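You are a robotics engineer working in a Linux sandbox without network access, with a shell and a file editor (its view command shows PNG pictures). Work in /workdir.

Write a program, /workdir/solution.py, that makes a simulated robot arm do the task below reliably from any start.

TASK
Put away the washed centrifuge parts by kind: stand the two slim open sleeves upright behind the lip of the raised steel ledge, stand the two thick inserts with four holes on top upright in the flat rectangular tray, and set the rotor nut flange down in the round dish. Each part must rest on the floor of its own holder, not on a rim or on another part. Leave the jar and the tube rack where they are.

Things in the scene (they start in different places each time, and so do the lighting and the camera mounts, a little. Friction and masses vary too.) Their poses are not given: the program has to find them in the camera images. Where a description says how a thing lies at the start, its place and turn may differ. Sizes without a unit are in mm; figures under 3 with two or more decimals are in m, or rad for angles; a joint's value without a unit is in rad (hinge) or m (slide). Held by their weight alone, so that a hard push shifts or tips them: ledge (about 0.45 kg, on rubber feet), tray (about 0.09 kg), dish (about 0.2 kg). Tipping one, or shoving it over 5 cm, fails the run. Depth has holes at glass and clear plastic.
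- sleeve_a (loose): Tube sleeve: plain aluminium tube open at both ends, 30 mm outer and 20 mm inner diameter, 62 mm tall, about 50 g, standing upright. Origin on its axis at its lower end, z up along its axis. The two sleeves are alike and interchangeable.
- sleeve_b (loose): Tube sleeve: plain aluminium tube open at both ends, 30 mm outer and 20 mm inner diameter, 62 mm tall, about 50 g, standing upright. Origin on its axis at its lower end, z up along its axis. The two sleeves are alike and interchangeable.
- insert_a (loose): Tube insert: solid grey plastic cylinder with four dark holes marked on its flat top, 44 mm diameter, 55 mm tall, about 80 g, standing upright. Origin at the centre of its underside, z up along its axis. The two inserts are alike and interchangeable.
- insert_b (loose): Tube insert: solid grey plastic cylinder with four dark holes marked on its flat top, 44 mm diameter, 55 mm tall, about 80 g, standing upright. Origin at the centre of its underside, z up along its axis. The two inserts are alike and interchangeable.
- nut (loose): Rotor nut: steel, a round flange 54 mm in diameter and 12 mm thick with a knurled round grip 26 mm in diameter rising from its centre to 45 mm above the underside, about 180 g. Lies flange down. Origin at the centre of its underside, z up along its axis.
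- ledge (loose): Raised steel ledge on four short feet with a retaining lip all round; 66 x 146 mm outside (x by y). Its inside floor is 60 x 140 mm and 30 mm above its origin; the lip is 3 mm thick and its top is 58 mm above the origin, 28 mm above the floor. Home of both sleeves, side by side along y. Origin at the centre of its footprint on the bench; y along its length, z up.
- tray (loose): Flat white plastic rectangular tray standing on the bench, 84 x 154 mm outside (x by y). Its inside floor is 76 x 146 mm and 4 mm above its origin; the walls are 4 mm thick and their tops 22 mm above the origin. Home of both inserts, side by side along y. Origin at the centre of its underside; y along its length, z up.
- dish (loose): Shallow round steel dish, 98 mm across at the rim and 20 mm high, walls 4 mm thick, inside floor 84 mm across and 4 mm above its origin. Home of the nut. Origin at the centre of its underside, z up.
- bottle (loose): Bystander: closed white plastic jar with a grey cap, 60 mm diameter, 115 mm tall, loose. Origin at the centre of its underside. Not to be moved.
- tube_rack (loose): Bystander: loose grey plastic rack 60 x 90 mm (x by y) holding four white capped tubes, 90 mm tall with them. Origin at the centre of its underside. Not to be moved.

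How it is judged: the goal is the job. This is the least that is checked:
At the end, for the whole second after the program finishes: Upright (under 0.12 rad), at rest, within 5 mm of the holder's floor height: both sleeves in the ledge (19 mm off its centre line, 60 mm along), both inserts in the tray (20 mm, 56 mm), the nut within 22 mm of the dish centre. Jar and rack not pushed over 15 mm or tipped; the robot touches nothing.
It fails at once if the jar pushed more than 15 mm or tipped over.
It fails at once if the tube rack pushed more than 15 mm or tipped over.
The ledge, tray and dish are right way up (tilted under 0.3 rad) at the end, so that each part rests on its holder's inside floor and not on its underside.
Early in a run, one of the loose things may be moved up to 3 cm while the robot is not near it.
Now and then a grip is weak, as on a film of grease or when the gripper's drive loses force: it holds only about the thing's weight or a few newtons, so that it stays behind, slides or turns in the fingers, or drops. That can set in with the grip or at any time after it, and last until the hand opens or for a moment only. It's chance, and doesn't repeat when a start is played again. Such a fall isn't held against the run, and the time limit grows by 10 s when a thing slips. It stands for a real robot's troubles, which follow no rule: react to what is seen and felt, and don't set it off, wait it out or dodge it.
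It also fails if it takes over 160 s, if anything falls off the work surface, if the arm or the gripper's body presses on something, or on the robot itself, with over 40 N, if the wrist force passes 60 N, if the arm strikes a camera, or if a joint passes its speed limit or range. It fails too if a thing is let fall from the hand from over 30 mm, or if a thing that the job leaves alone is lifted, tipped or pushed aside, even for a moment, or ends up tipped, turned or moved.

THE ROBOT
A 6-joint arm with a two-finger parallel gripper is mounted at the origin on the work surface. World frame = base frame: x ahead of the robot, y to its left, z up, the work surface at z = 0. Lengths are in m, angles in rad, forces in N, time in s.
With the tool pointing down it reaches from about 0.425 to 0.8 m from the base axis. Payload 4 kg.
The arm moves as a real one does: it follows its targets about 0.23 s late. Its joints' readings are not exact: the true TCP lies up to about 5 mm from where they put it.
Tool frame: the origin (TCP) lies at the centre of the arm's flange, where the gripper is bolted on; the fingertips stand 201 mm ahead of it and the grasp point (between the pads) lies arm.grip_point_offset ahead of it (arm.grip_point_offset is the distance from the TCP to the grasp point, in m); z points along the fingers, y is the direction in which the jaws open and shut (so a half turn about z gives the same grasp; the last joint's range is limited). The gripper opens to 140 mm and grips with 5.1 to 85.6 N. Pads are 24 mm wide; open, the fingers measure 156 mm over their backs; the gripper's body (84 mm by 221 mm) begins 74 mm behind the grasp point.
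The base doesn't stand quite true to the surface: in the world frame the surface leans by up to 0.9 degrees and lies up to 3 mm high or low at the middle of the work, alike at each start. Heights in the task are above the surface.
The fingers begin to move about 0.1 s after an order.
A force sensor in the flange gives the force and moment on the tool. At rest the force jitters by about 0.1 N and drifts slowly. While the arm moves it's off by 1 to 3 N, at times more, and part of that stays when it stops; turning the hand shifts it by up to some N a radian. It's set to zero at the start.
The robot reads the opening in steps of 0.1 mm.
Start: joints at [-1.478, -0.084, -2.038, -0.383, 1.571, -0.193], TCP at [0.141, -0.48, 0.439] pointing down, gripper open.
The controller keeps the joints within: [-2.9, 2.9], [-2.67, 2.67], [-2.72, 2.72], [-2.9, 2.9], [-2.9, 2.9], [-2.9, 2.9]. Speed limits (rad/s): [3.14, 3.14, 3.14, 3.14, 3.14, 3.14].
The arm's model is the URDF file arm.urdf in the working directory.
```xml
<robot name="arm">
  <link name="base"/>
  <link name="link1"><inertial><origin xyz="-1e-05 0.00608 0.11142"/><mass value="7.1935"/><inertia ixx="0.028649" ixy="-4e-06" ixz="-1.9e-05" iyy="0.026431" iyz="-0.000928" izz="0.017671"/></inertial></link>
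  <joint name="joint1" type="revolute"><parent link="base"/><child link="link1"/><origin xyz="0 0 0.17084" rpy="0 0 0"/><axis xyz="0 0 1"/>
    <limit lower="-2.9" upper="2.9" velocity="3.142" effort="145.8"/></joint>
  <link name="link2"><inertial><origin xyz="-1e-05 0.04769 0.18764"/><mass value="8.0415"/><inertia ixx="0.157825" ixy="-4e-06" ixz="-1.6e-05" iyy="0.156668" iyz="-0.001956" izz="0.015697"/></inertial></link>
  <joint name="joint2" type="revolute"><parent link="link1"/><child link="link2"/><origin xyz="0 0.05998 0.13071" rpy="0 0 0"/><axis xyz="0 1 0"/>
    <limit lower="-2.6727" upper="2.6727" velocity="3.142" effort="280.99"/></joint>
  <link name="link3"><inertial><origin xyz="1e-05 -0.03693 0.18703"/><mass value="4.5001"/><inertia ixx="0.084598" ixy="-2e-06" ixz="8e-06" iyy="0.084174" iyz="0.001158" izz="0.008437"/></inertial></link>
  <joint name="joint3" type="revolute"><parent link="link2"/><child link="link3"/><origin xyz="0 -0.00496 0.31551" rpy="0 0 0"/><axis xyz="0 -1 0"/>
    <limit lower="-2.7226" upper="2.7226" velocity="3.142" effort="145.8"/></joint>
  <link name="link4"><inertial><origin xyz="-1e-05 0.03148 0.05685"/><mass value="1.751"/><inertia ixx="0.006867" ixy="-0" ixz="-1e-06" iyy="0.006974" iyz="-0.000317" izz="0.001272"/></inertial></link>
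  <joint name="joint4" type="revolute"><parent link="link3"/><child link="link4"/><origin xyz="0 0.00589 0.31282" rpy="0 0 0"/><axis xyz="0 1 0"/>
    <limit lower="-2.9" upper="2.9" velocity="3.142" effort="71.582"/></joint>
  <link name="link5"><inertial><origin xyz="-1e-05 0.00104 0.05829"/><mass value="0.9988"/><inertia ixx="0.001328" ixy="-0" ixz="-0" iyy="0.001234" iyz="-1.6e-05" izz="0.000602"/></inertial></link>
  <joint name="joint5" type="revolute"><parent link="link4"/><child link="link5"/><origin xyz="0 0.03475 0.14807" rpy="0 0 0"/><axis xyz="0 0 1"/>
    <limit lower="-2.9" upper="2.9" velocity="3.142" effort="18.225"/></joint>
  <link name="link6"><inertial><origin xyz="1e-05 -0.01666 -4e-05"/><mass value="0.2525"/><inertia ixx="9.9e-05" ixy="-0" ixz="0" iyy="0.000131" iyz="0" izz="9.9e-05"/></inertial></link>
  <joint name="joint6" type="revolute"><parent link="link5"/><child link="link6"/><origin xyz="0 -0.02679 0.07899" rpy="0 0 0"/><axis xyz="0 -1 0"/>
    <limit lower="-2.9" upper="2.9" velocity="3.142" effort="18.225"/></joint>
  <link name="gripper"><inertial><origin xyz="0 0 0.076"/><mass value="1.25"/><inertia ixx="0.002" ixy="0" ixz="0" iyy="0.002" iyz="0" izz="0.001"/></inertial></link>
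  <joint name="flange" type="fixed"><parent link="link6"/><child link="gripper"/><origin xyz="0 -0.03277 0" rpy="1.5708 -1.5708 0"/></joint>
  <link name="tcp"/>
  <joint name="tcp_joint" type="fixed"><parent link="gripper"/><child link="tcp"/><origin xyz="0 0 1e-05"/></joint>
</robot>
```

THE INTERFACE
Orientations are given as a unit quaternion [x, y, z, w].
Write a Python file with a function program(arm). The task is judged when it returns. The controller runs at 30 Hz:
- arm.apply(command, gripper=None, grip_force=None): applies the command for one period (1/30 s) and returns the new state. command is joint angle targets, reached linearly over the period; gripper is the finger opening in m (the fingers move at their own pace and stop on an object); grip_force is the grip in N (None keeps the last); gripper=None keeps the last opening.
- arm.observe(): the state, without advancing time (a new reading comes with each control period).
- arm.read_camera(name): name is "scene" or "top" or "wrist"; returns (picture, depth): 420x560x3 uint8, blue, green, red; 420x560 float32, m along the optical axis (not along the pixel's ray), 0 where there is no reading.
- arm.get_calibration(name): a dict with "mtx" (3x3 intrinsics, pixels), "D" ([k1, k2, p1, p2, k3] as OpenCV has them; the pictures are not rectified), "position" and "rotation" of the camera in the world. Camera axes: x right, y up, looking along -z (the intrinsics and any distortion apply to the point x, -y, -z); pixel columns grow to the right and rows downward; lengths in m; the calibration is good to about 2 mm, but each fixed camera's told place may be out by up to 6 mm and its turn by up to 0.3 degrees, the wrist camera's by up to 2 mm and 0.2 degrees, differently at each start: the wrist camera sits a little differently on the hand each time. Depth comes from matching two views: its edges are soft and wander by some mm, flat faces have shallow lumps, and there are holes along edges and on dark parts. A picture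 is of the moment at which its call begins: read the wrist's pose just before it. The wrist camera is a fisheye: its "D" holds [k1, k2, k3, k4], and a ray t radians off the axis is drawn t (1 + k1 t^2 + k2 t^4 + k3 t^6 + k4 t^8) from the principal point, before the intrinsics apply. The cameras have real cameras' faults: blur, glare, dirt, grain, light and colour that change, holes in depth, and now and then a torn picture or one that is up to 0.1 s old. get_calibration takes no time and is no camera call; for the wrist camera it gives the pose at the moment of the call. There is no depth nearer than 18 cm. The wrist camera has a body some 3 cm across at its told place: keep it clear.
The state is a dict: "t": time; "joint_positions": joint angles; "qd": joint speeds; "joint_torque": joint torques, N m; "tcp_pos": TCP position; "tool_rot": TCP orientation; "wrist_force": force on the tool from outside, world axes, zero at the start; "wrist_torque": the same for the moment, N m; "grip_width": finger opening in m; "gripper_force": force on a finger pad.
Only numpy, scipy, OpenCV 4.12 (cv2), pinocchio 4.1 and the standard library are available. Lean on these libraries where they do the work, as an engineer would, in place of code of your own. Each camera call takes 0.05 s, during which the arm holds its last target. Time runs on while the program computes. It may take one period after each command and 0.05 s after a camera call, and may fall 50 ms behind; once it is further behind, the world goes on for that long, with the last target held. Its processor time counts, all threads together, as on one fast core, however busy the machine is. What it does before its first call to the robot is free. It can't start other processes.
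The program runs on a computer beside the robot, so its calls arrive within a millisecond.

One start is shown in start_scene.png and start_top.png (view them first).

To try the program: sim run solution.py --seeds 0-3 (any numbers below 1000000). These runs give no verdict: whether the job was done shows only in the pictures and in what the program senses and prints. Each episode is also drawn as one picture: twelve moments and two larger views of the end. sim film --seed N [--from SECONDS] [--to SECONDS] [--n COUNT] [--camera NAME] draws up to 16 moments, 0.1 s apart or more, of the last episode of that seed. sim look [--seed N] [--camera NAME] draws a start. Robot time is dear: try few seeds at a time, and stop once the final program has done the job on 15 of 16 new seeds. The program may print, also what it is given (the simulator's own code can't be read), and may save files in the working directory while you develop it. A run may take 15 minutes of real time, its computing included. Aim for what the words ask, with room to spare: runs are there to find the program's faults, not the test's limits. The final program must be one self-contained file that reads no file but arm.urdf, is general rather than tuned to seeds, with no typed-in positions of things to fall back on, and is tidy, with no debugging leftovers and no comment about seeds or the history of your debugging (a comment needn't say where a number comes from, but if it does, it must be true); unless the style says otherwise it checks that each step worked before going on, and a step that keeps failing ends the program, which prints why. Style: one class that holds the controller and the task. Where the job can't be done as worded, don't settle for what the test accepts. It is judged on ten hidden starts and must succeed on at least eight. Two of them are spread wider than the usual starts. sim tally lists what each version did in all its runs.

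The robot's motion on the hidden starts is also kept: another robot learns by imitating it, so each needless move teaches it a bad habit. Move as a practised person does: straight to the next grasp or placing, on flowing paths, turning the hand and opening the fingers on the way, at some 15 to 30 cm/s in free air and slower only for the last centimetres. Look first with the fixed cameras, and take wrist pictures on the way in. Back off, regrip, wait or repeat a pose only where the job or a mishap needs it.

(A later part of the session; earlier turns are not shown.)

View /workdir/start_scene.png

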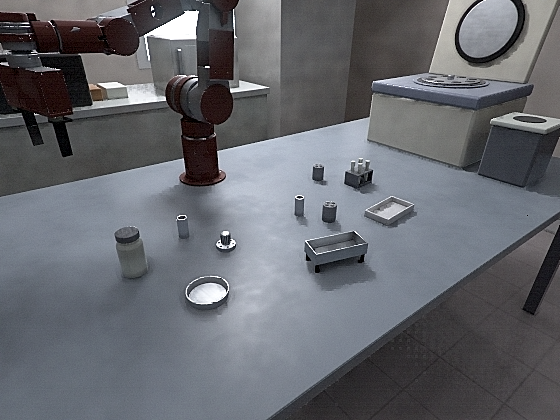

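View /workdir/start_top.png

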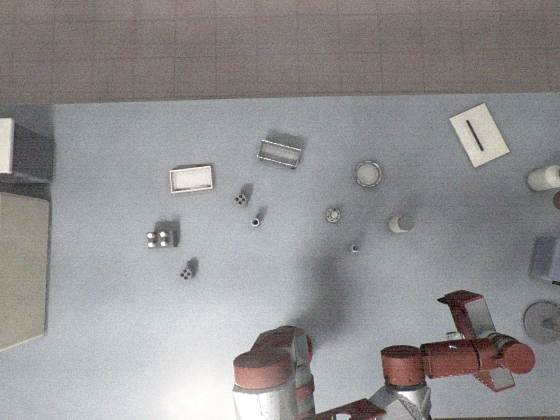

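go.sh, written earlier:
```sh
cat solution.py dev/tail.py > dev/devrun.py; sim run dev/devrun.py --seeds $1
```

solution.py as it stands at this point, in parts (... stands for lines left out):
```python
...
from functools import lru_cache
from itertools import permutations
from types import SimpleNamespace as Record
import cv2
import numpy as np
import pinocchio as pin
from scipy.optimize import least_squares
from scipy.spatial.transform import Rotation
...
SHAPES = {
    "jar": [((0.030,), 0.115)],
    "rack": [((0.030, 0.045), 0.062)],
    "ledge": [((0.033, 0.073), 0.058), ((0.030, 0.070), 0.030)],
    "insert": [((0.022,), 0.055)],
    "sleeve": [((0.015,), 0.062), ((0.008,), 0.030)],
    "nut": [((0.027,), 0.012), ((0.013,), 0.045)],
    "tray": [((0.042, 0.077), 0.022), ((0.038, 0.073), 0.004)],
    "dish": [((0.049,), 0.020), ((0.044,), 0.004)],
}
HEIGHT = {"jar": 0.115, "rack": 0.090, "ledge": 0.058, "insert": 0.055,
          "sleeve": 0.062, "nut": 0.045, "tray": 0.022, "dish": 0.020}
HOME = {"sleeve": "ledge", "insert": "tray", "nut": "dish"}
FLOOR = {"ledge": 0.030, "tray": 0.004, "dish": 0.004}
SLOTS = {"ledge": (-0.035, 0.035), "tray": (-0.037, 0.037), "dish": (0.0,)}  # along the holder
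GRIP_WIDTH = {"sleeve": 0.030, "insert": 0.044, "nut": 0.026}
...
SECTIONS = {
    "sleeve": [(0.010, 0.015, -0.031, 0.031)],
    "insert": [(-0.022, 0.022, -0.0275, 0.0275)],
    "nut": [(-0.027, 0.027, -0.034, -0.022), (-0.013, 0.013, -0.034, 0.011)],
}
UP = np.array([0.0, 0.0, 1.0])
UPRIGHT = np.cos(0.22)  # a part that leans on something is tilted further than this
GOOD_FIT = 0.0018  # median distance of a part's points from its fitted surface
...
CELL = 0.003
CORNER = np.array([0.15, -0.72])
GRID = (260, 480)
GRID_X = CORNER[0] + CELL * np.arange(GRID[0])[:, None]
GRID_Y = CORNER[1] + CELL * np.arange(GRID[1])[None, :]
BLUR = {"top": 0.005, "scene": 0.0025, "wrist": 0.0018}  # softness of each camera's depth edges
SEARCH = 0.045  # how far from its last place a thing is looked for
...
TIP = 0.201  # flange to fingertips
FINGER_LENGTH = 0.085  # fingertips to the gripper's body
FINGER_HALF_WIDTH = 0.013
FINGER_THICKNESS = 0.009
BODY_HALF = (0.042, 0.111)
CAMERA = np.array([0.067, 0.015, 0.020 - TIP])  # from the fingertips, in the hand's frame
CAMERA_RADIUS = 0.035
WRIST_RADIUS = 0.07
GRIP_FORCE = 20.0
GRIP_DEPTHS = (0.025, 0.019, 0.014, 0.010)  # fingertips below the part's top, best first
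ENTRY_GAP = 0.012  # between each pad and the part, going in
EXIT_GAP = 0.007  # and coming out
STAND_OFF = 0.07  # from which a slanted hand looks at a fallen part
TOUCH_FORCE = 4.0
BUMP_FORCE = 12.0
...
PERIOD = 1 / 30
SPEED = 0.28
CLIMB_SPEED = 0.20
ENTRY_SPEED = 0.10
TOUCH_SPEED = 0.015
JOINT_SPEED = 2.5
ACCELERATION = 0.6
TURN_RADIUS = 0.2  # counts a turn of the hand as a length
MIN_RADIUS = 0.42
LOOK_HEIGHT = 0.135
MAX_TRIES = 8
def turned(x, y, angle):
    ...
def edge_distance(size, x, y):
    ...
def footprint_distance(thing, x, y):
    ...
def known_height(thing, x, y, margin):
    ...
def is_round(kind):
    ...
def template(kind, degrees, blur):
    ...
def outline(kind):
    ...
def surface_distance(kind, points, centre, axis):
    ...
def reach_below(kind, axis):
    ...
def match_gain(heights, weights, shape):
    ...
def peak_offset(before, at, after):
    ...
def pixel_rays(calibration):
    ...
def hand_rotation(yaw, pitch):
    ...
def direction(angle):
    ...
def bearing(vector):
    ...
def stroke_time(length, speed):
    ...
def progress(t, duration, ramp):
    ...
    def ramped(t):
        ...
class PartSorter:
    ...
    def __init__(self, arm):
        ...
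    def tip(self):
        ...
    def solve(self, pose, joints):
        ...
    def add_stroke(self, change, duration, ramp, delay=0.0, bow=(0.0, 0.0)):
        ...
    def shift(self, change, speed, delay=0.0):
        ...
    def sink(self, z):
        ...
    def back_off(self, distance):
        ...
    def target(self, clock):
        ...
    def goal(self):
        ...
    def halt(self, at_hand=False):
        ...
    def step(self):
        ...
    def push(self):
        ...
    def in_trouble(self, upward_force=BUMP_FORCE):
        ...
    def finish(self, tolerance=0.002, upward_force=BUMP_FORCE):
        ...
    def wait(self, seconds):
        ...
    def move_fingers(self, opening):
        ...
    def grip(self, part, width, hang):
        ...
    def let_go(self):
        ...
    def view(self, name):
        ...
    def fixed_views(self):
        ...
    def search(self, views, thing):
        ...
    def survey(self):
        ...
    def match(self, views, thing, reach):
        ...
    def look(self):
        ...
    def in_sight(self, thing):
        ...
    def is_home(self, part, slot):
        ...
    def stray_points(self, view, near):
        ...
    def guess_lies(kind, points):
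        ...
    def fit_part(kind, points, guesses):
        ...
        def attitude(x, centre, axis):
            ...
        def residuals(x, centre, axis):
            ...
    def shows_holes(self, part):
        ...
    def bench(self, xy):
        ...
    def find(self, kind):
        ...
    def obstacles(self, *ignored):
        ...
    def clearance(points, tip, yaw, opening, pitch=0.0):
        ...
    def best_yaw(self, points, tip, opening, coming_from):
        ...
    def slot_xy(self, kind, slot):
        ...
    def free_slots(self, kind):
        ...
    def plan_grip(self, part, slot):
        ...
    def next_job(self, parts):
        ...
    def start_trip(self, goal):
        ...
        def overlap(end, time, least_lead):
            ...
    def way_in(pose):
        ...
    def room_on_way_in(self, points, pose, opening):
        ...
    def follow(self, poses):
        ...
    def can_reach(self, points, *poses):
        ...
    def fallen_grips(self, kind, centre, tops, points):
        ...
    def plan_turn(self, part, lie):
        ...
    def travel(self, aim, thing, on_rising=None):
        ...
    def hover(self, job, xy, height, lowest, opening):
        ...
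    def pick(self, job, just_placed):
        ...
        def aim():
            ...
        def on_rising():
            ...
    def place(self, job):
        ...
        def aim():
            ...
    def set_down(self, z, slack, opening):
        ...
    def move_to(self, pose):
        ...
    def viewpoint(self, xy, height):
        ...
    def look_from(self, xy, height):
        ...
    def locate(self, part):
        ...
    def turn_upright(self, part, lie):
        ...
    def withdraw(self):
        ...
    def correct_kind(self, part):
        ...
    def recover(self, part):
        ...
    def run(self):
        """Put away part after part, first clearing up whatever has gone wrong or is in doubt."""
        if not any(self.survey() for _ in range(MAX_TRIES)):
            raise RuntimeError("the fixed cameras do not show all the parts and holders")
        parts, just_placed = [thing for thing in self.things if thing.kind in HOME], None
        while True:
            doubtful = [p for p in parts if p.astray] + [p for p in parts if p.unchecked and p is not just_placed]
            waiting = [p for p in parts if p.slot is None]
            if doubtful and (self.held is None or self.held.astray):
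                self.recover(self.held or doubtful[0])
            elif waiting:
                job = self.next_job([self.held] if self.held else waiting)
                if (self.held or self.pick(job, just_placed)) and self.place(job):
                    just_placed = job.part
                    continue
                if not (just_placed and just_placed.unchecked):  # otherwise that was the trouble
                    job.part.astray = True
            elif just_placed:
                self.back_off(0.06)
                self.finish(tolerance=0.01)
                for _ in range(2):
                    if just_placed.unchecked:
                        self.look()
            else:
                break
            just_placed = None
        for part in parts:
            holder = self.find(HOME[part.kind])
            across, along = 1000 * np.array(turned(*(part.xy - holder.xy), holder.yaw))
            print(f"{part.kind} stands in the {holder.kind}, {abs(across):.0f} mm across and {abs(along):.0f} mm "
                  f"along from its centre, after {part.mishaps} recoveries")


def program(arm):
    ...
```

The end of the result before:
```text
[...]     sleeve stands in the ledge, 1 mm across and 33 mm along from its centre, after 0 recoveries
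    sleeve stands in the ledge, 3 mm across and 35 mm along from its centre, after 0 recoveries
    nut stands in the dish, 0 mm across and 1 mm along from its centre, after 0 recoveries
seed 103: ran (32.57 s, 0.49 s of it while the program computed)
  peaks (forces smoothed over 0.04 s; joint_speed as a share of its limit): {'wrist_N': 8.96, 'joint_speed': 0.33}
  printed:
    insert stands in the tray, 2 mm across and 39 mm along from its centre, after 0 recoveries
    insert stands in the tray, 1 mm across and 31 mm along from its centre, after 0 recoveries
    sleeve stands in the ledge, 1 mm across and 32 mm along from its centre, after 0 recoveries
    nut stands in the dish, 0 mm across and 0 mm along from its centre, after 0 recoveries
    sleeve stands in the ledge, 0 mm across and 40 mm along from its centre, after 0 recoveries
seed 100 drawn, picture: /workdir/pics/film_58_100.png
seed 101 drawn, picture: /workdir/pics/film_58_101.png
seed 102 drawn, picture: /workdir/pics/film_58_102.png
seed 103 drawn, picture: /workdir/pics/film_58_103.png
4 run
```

```bash
cd /workdir; sim run solution.py --seeds 104-109 | sed 's/ stands in the / /; s/ mm across and /,/; s/ mm along from its centre, after//; s/(forces.*limit)//' | grep -v "printed\|drawn"; sim film --seed 100 --from 2 --to 9 --n 16
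cat > dev/ends.py <<'E'
import sys,glob,cv2,numpy as np,os
o=[]
for s in sys.argv[1:]:
    f=max(glob.glob('pics/film_*_%s.png'%s),key=os.path.getmtime);im=cv2.imread(f)
    a=im[675+130:675+280,100:500];b=im[675+110:675+300,700:1100]
    t=np.vstack([a,b]);cv2.putText(t,s,(5,15),0,.5,(0,0,255));o.append(cv2.resize(t,None,fx=1.3,fy=1.3,interpolation=cv2.INTER_CUBIC))
o+=[0*o[0]]*(-len(o)%4)
cv2.imwrite('dev/b.png',np.vstack([np.hstack(o[i:i+4]) for i in range(0,len(o),4)]))
E
python3 dev/ends.py $(seq 100 109)
```

View /workdir/dev/b.png

```text
seed 104: ran (36.92 s, 0.63 s of it while the program computed)
  peaks : {'wrist_N': 8.18, 'joint_speed': 0.37}
    insert tray, 1,35 0 recoveries
    insert tray, 1,37 0 recoveries
    nut dish, 1,1 0 recoveries
    sleeve ledge, 1,36 1 recoveries
    sleeve ledge, 1,34 0 recoveries
seed 105: ran (37.91 s, 0.69 s of it while the program computed)
  peaks : {'wrist_N': 8.43, 'joint_speed': 0.36}
    insert tray, 3,39 0 recoveries
    insert tray, 4,35 1 recoveries
    sleeve ledge, 0,33 0 recoveries
    sleeve ledge, 1,36 0 recoveries
    nut dish, 3,4 0 recoveries
seed 106: ran (36.02 s, 0.63 s of it while the program computed)
  peaks : {'wrist_N': 10.59, 'joint_speed': 0.37}
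    insert tray, 0,36 0 recoveries
    insert tray, 1,35 0 recoveries
    sleeve ledge, 2,35 0 recoveries
    sleeve ledge, 1,34 0 recoveries
    nut dish, 1,1 1 recoveries
seed 107: ran (32.16 s, 0.51 s of it while the program computed)
  peaks : {'wrist_N': 9.19, 'joint_speed': 0.37}
    insert tray, 1,38 0 recoveries
    insert tray, 1,36 0 recoveries
    sleeve ledge, 0,35 0 recoveries
    sleeve ledge, 5,33 0 recoveries
    nut dish, 2,4 0 recoveries
seed 108: ran (34.63 s, 0.53 s of it while the program computed)
  peaks : {'wrist_N': 8.46, 'joint_speed': 0.36}
    insert tray, 1,37 0 recoveries
    insert tray, 1,37 0 recoveries
    sleeve ledge, 1,36 0 recoveries
    sleeve ledge, 1,33 0 recoveries
    nut dish, 1,0 0 recoveries
seed 109: ran (34.11 s, 0.62 s of it while the program computed)
  peaks : {'wrist_N': 9.38, 'joint_speed': 0.34}
    insert tray, 2,42 1 recoveries
    insert tray, 2,34 0 recoveries
    sleeve ledge, 1,37 0 recoveries
    sleeve ledge, 2,31 0 recoveries
    nut dish, 3,4 0 recoveries
6 run
picture: /workdir/pics/part_2_100.png
```

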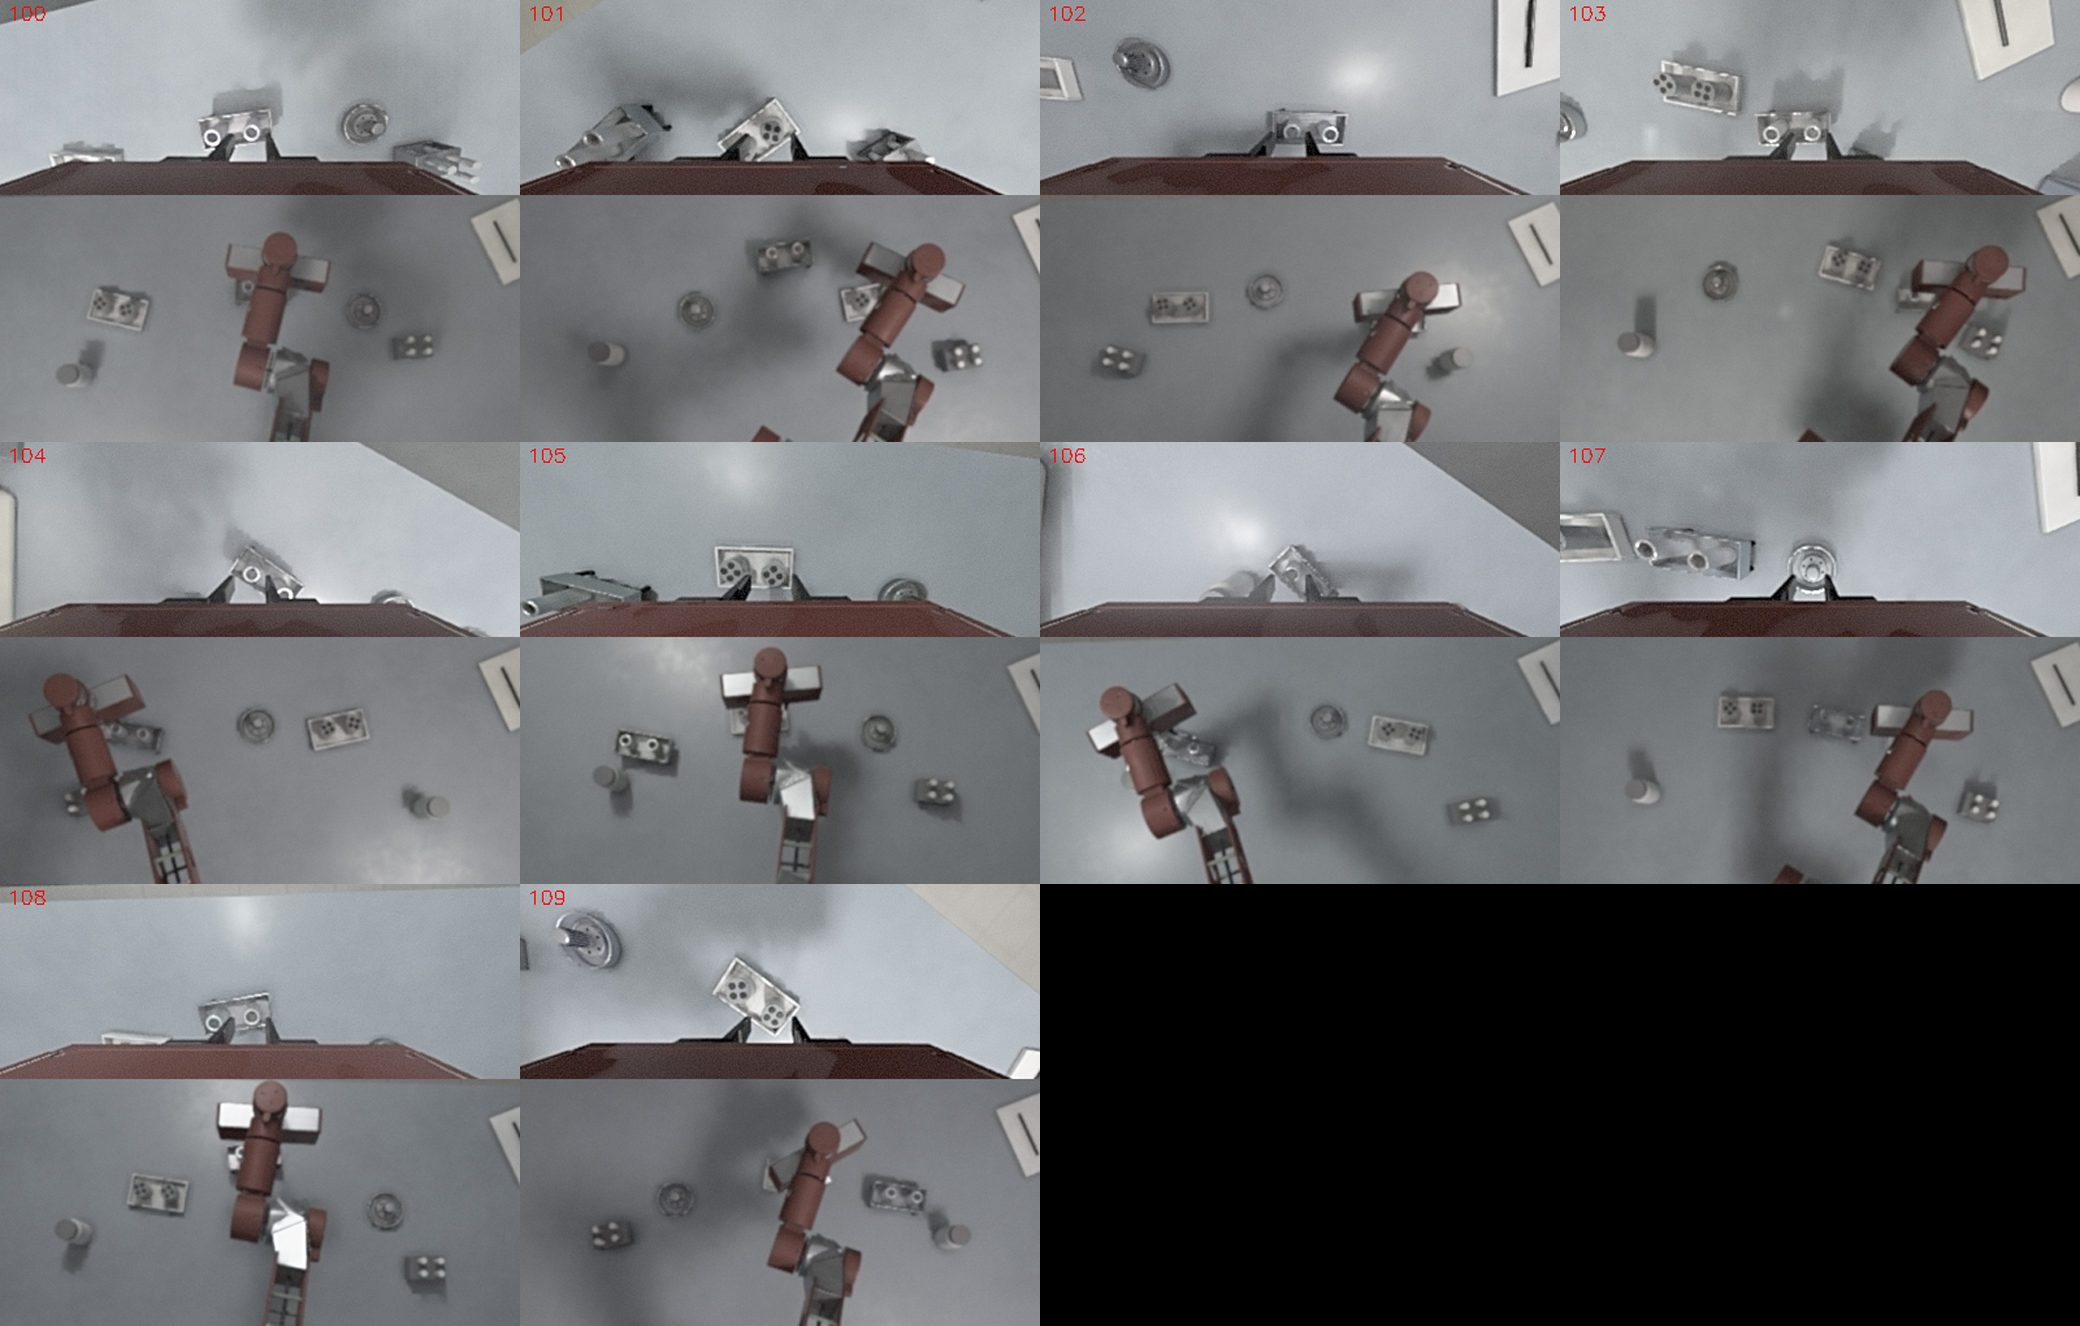

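```bash
cd /workdir; for s in 104 105 106 109; do cp pics/film_*_$s.png dev/ 2>/dev/null; done; sim film --seed 109 --from 28 --to 34 --n 16 --camera wrist; sh dev/go.sh 104-106 | grep -v "survey\|drawn\|PLACE.*True" | cut -c1-200;  sh dev/go.sh 109 | grep -v "survey\|drawn\|PLACE.*True" | cut -c1-200
```

View /workdir/pics/part_2_100.png

```text
picture: /workdir/pics/part_3_109.png
seed 104: ran (31.23 s, 0.58 s of it while the program computed)
  peaks (forces smoothed over 0.04 s; joint_speed as a share of its limit): {'wrist_N': 8.07, 'joint_speed': 0.36}
  printed:
    insert stands in the tray, 1 mm across and 37 mm along from its centre, after 0 recoveries
    insert stands in the tray, 1 mm across and 36 mm along from its centre, after 0 recoveries
    sleeve stands in the ledge, 1 mm across and 33 mm along from its centre, after 0 recoveries
    nut stands in the dish, 2 mm across and 1 mm along from its centre, after 0 recoveries
    sleeve stands in the ledge, 1 mm across and 35 mm along from its centre, after 0 recoveries
    data/run_105756
    29.83 DONE
seed 105: ran (33.08 s, 0.5 s of it while the program computed)
  peaks (forces smoothed over 0.04 s; joint_speed as a share of its limit): {'wrist_N': 9.06, 'joint_speed': 0.36}
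  printed:
    insert stands in the tray, 0 mm across and 41 mm along from its centre, after 0 recoveries
    insert stands in the tray, 3 mm across and 35 mm along from its centre, after 0 recoveries
    sleeve stands in the ledge, 1 mm across and 34 mm along from its centre, after 0 recoveries
    sleeve stands in the ledge, 1 mm across and 36 mm along from its centre, after 0 recoveries
    nut stands in the dish, 2 mm across and 4 mm along from its centre, after 0 recoveries
    data/run_4096
    31.73 DONE
    31.73 low pad force at [[10.2667, 12.746619613026269, 0.025506], [10.2667, 12.746619613026269, 0.025506]]
seed 106: ran (37.92 s, 0.8 s of it while the program computed)
  peaks (forces smoothed over 0.04 s; joint_speed as a share of its limit): {'wrist_N': 8.99, 'joint_speed': 0.36}
  printed:
    insert stands in the tray, 2 mm across and 36 mm along from its centre, after 0 recoveries
    insert stands in the tray, 3 mm across and 37 mm along from its centre, after 2 recoveries
    sleeve stands in the ledge, 1 mm across and 36 mm along from its centre, after 0 recoveries
    sleeve stands in the ledge, 1 mm across and 35 mm along from its centre, after 0 recoveries
    nut stands in the dish, 1 mm across and 0 mm along from its centre, after 0 recoveries
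    data/run_267936
    4.24 PLACE insert -> False tip [ 0.4711 -0.1764  0.0569] yaw -0.80 w 32.9 
    5.59 LOCATE insert -> centre=[ 0.469 -0.178  0.027] axis=[-0.007  0.015  1.   ] error=0.0007 tip [ 0.472  -0.1771  0.1342] yaw -0.80 w 58.0 
    5.59 SHOWS_HOLES insert -> True tip [ 0.472  -0.1771  0.1342] yaw -0.80 w 58.0 
    7.78 PLACE insert -> False tip [ 0.468  -0.1773  0.0568] yaw -0.62 w 34.0 
    9.13 LOCATE insert -> centre=[ 0.469 -0.178  0.027] axis=[0.015 0.025 1.   ] error=0.0006 tip [ 0.469  -0.1779  0.1342] yaw -0.62 w 58.0 
    9.13 SHOWS_HOLES insert -> True tip [ 0.469  -0.1779  0.1342] yaw -0.62 w 58.0 
    36.57 DONE
    36.57 low pad force at [[3.9417, 4.255335631628441, 0.043491], [7.75, 2.5535321016650414, 0.043273000000000006]]
3 run
seed 109: ran (30.58 s, 0.5 s of it while the program computed)
  peaks (forces smoothed over 0.04 s; joint_speed as a share of its limit): {'wrist_N': 8.62, 'joint_speed': 0.34}
  printed:
    insert stands in the tray, 0 mm across and 42 mm along from its centre, after 0 recoveries
    insert stands in the tray, 2 mm across and 34 mm along from its centre, after 0 recoveries
    sleeve stands in the ledge, 1 mm across and 36 mm along from its centre, after 0 recoveries
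    sleeve stands in the ledge, 2 mm across and 32 mm along from its centre, after 0 recoveries
    nut stands in the dish, 2 mm across and 4 mm along from its centre, after 0 recoveries
    data/run_68315
    29.23 DONE
1 run
```

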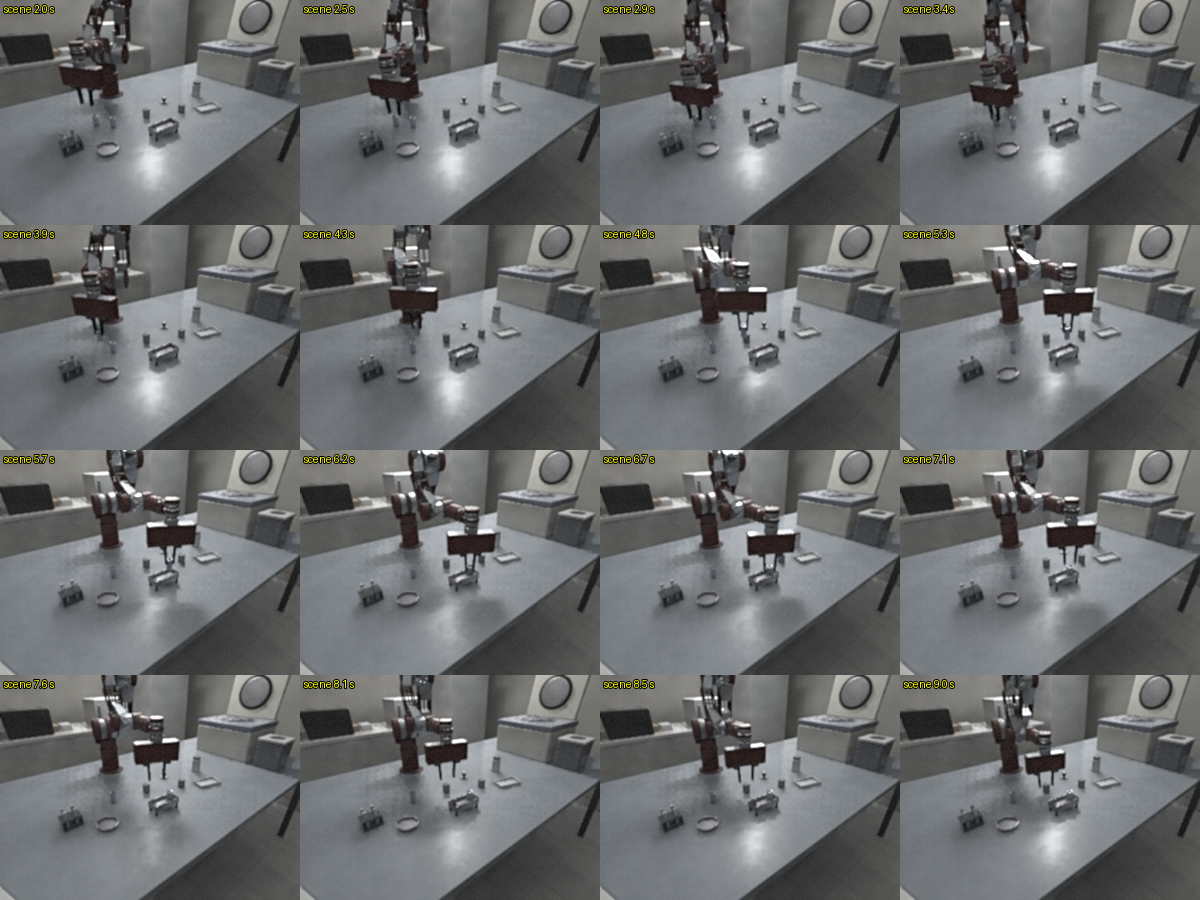

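```bash
cd /workdir; sim run solution.py --seeds 110-115 | sed 's/ stands in the / /; s/ mm across and /,/; s/ mm along from its centre, after//; s/(forces.*limit)//' | grep -v "printed\|drawn"; python3 dev/ends.py $(seq 110 115); grep -o "tra [0-9-]*,[0-9-]* h[0-9]* s[0-9.]*" data/run_68315.txt | tr '\n' ';'; sim tally | tail -30
```

View /workdir/dev/b.png

View /workdir/pics/part_3_109.png

```text
seed 110: ran (30.48 s, 0.52 s of it while the program computed)
  peaks : {'wrist_N': 9.67, 'joint_speed': 0.37}
    insert tray, 2,37 0 recoveries
    insert tray, 3,37 0 recoveries
    sleeve ledge, 3,30 0 recoveries
    sleeve ledge, 2,37 0 recoveries
    nut dish, 3,2 0 recoveries
seed 111: ran (30.03 s, 0.55 s of it while the program computed)
  peaks : {'wrist_N': 9.59, 'joint_speed': 0.31}
    insert tray, 0,36 0 recoveries
    insert tray, 2,33 0 recoveries
    sleeve ledge, 2,36 0 recoveries
    sleeve ledge, 0,32 0 recoveries
    nut dish, 0,0 0 recoveries
seed 112: ran (31.82 s, 0.55 s of it while the program computed)
  peaks : {'wrist_N': 8.92, 'joint_speed': 0.33}
    insert tray, 0,38 0 recoveries
    insert tray, 2,34 0 recoveries
    sleeve ledge, 2,35 0 recoveries
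    sleeve ledge, 1,32 0 recoveries
    nut dish, 1,1 0 recoveries
seed 113: ran (29.35 s, 0.53 s of it while the program computed)
  peaks : {'wrist_N': 9.43, 'joint_speed': 0.32}
    insert tray, 1,39 0 recoveries
    insert tray, 4,35 0 recoveries
    sleeve ledge, 1,33 0 recoveries
    sleeve ledge, 0,34 0 recoveries
    nut dish, 0,2 0 recoveries
seed 114: ran (31.95 s, 0.48 s of it while the program computed)
  peaks : {'wrist_N': 8.12, 'joint_speed': 0.33}
    insert tray, 2,38 0 recoveries
    insert tray, 4,37 0 recoveries
    sleeve ledge, 1,38 0 recoveries
    sleeve ledge, 3,34 0 recoveries
    nut dish, 2,2 0 recoveries
seed 115: ran (33.53 s, 0.48 s of it while the program computed)
  peaks : {'wrist_N': 8.42, 'joint_speed': 0.32}
    insert tray, 0,37 0 recoveries
    insert tray, 0,40 0 recoveries
    sleeve ledge, 2,35 0 recoveries
    sleeve ledge, 1,35 0 recoveries
    nut dish, 3,2 0 recoveries
6 run
tra 632,-60 h20 s0.7;tra 631,-60 h21 s1.0;tra 631,-60 h21 s1.0;tra 631,-60 h20 s1.0;tra 632,-61 h21 s1.0;tra 632,-62 h21 s1.0;tra 632,-63 h21 s1.0;tra 632,-63 h21 s1.0;tra 632,-62 h21 s1.0;tra 631,-63 h21 s0.8;tra 632,-62 h22 s0.8;tra 633,-64 h21 s0.9;tra 634,-63 h20 s0.9;tra 634,-63 h21 s0.9;tra 633,-63 h21 s0.9;tra 633,-61 h21 s0.9;tra 633,-60 h21 s0.7;tra 633,-60 h21 s0.8;versions 1-2: 9 runs
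version 3, dev/probe.py: 24 runs, on seeds 10-33; peak wrist force 0 N, highest fall 0 mm, largest shift of a thing to be left alone 0 mm
version 4, dev/devrun.py: 2 runs, on seeds 0-1; peak wrist force 10 N, highest fall 0 mm, largest shift of a thing to be left alone 0 mm
version 5, dev/devrun.py: 4 runs, on seeds 2-5; peak wrist force 10 N, highest fall 0 mm, largest shift of a thing to be left alone 0 mm
version 6, dev/faultrun.py: 2 runs, on seeds 10-11; peak wrist force 3 N, highest fall 61 mm, largest shift of a thing to be left alone 0 mm
version 7, dev/faultrun.py: 2 runs, on seeds 10-11; peak wrist force 38 N, highest fall 89 mm, largest shift of a thing to be left alone 0 mm
version 8, dev/faultrun.py: 4 runs, on seeds 10-13; peak wrist force 10 N, highest fall 89 mm, largest shift of a thing to be left alone 0 mm
version 9, dev/faultrun.py: 1 runs, on seeds 12; peak wrist force 14 N, highest fall 26 mm, largest shift of a thing to be left alone 0 mm
version 10, dev/faultrun.py: 3 runs, on seeds 14-16; peak wrist force 23 N, highest fall 46 mm, largest shift of a thing to be left alone 0 mm
version 11, dev/faultrun.py: 1 runs, on seeds 17; peak wrist force 27 N, highest fall 0 mm, largest shift of a thing to be left alone 0 mm
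version 12, dev/faultrun.py: 2 runs, on seeds 15-16; peak wrist force 10 N, highest fall 49 mm, largest shift of a thing to be left alone 0 mm
version 13, solution.py as it stands: 16 runs, on seeds 100-115; peak wrist force 13 N, highest fall 0 mm, largest shift of a thing to be left alone 0 mm
version 14, dev/devrun.py: 4 runs, on seeds 104-106,109; peak wrist force 9 N, highest fall 0 mm, largest shift of a thing to be left alone 0 mm
```

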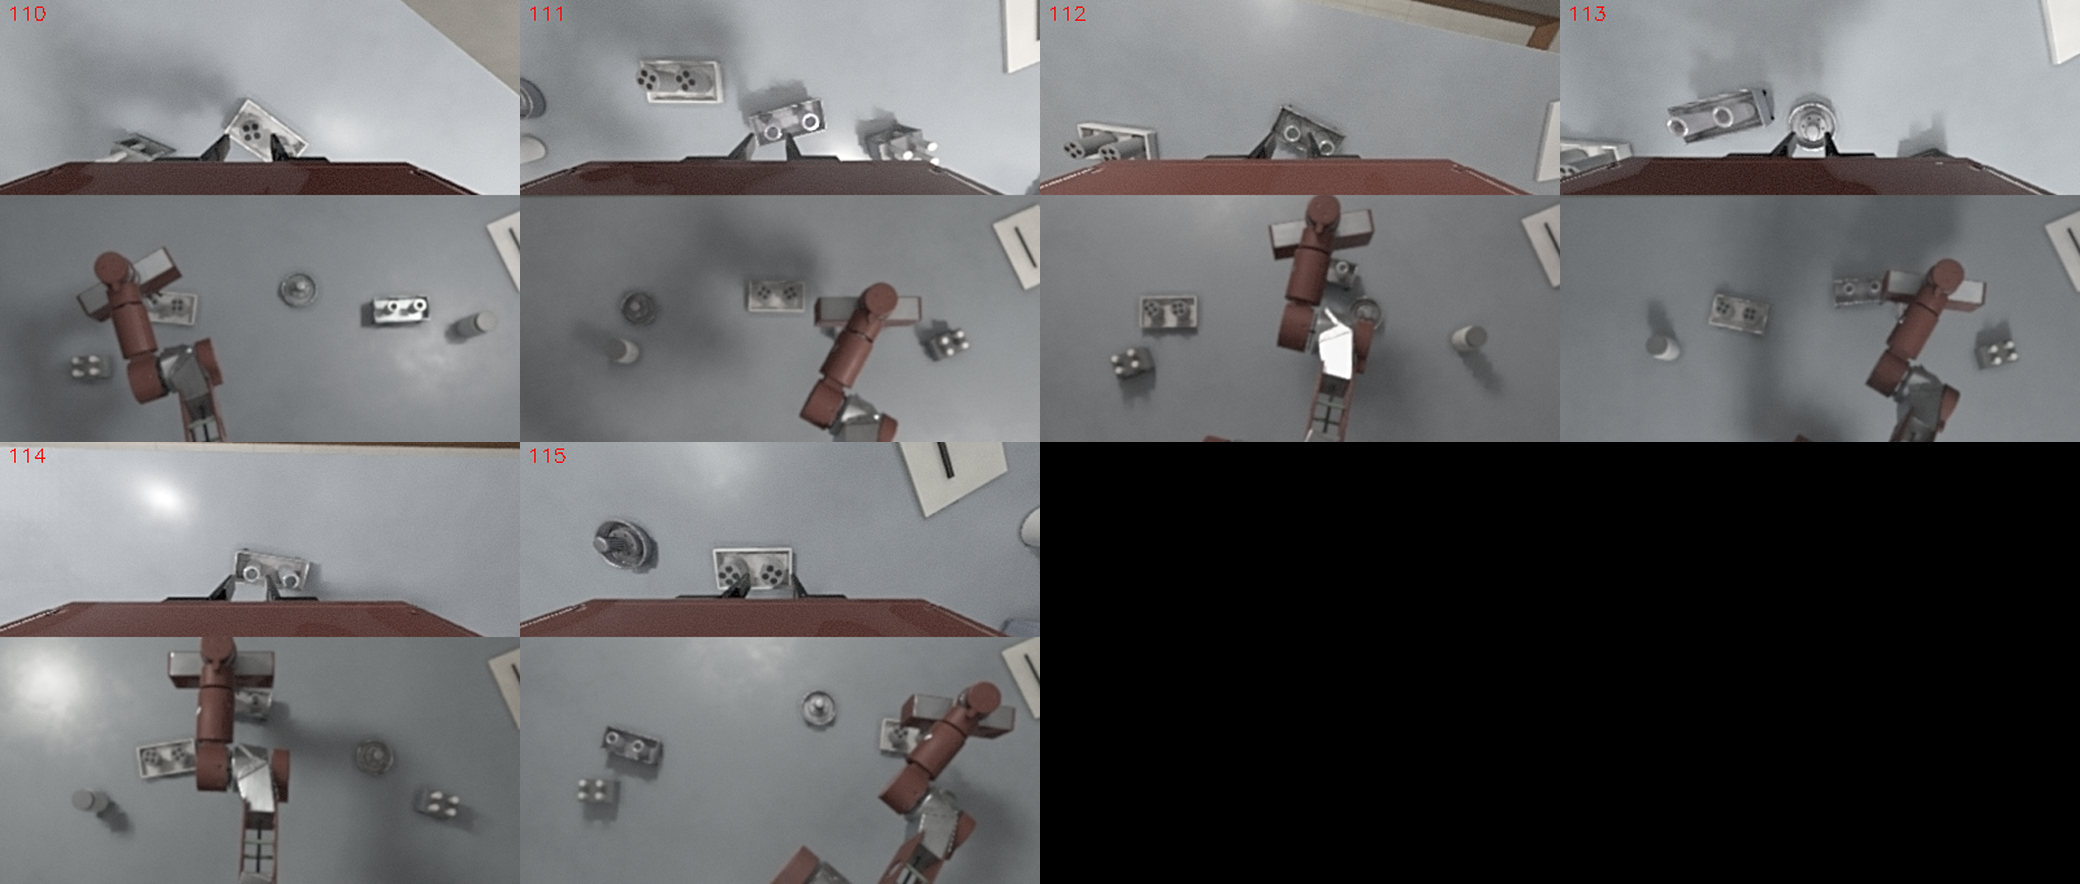

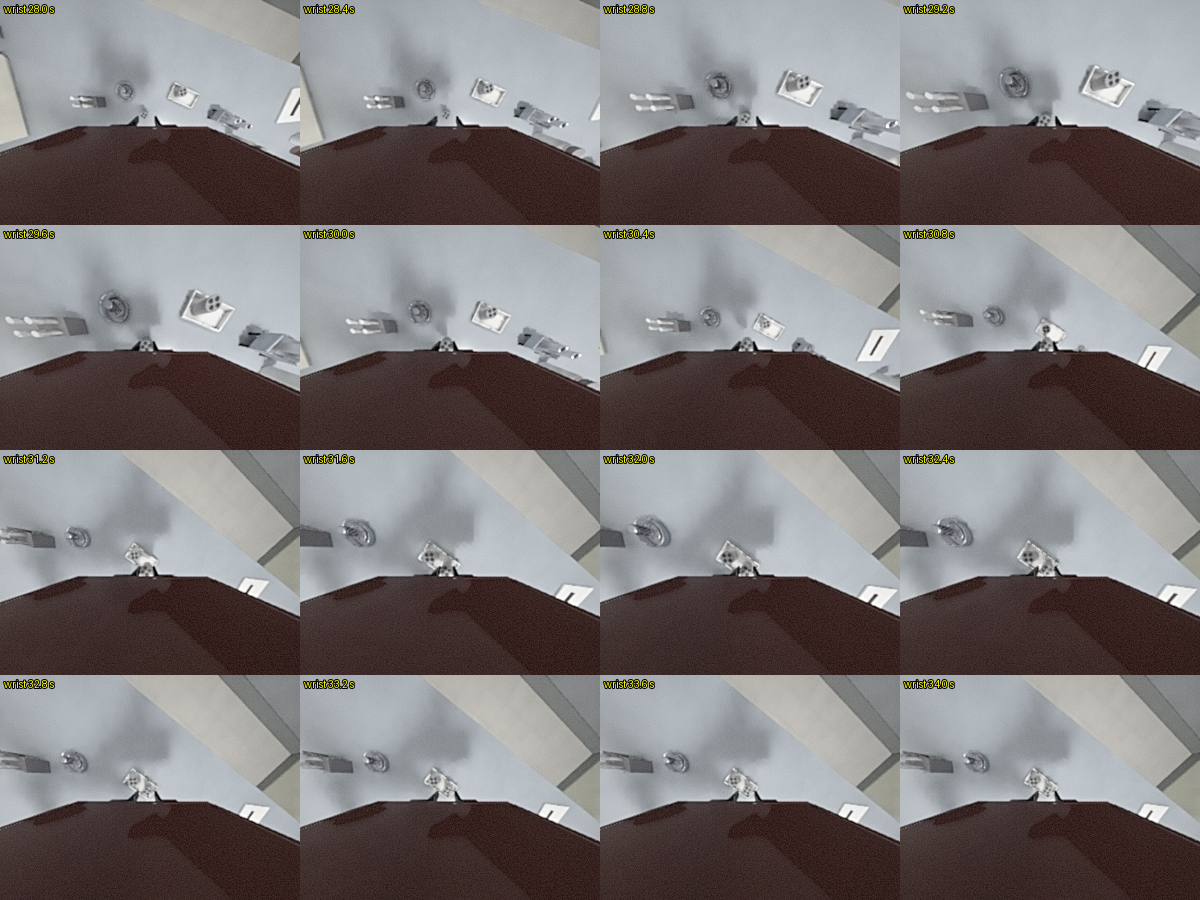

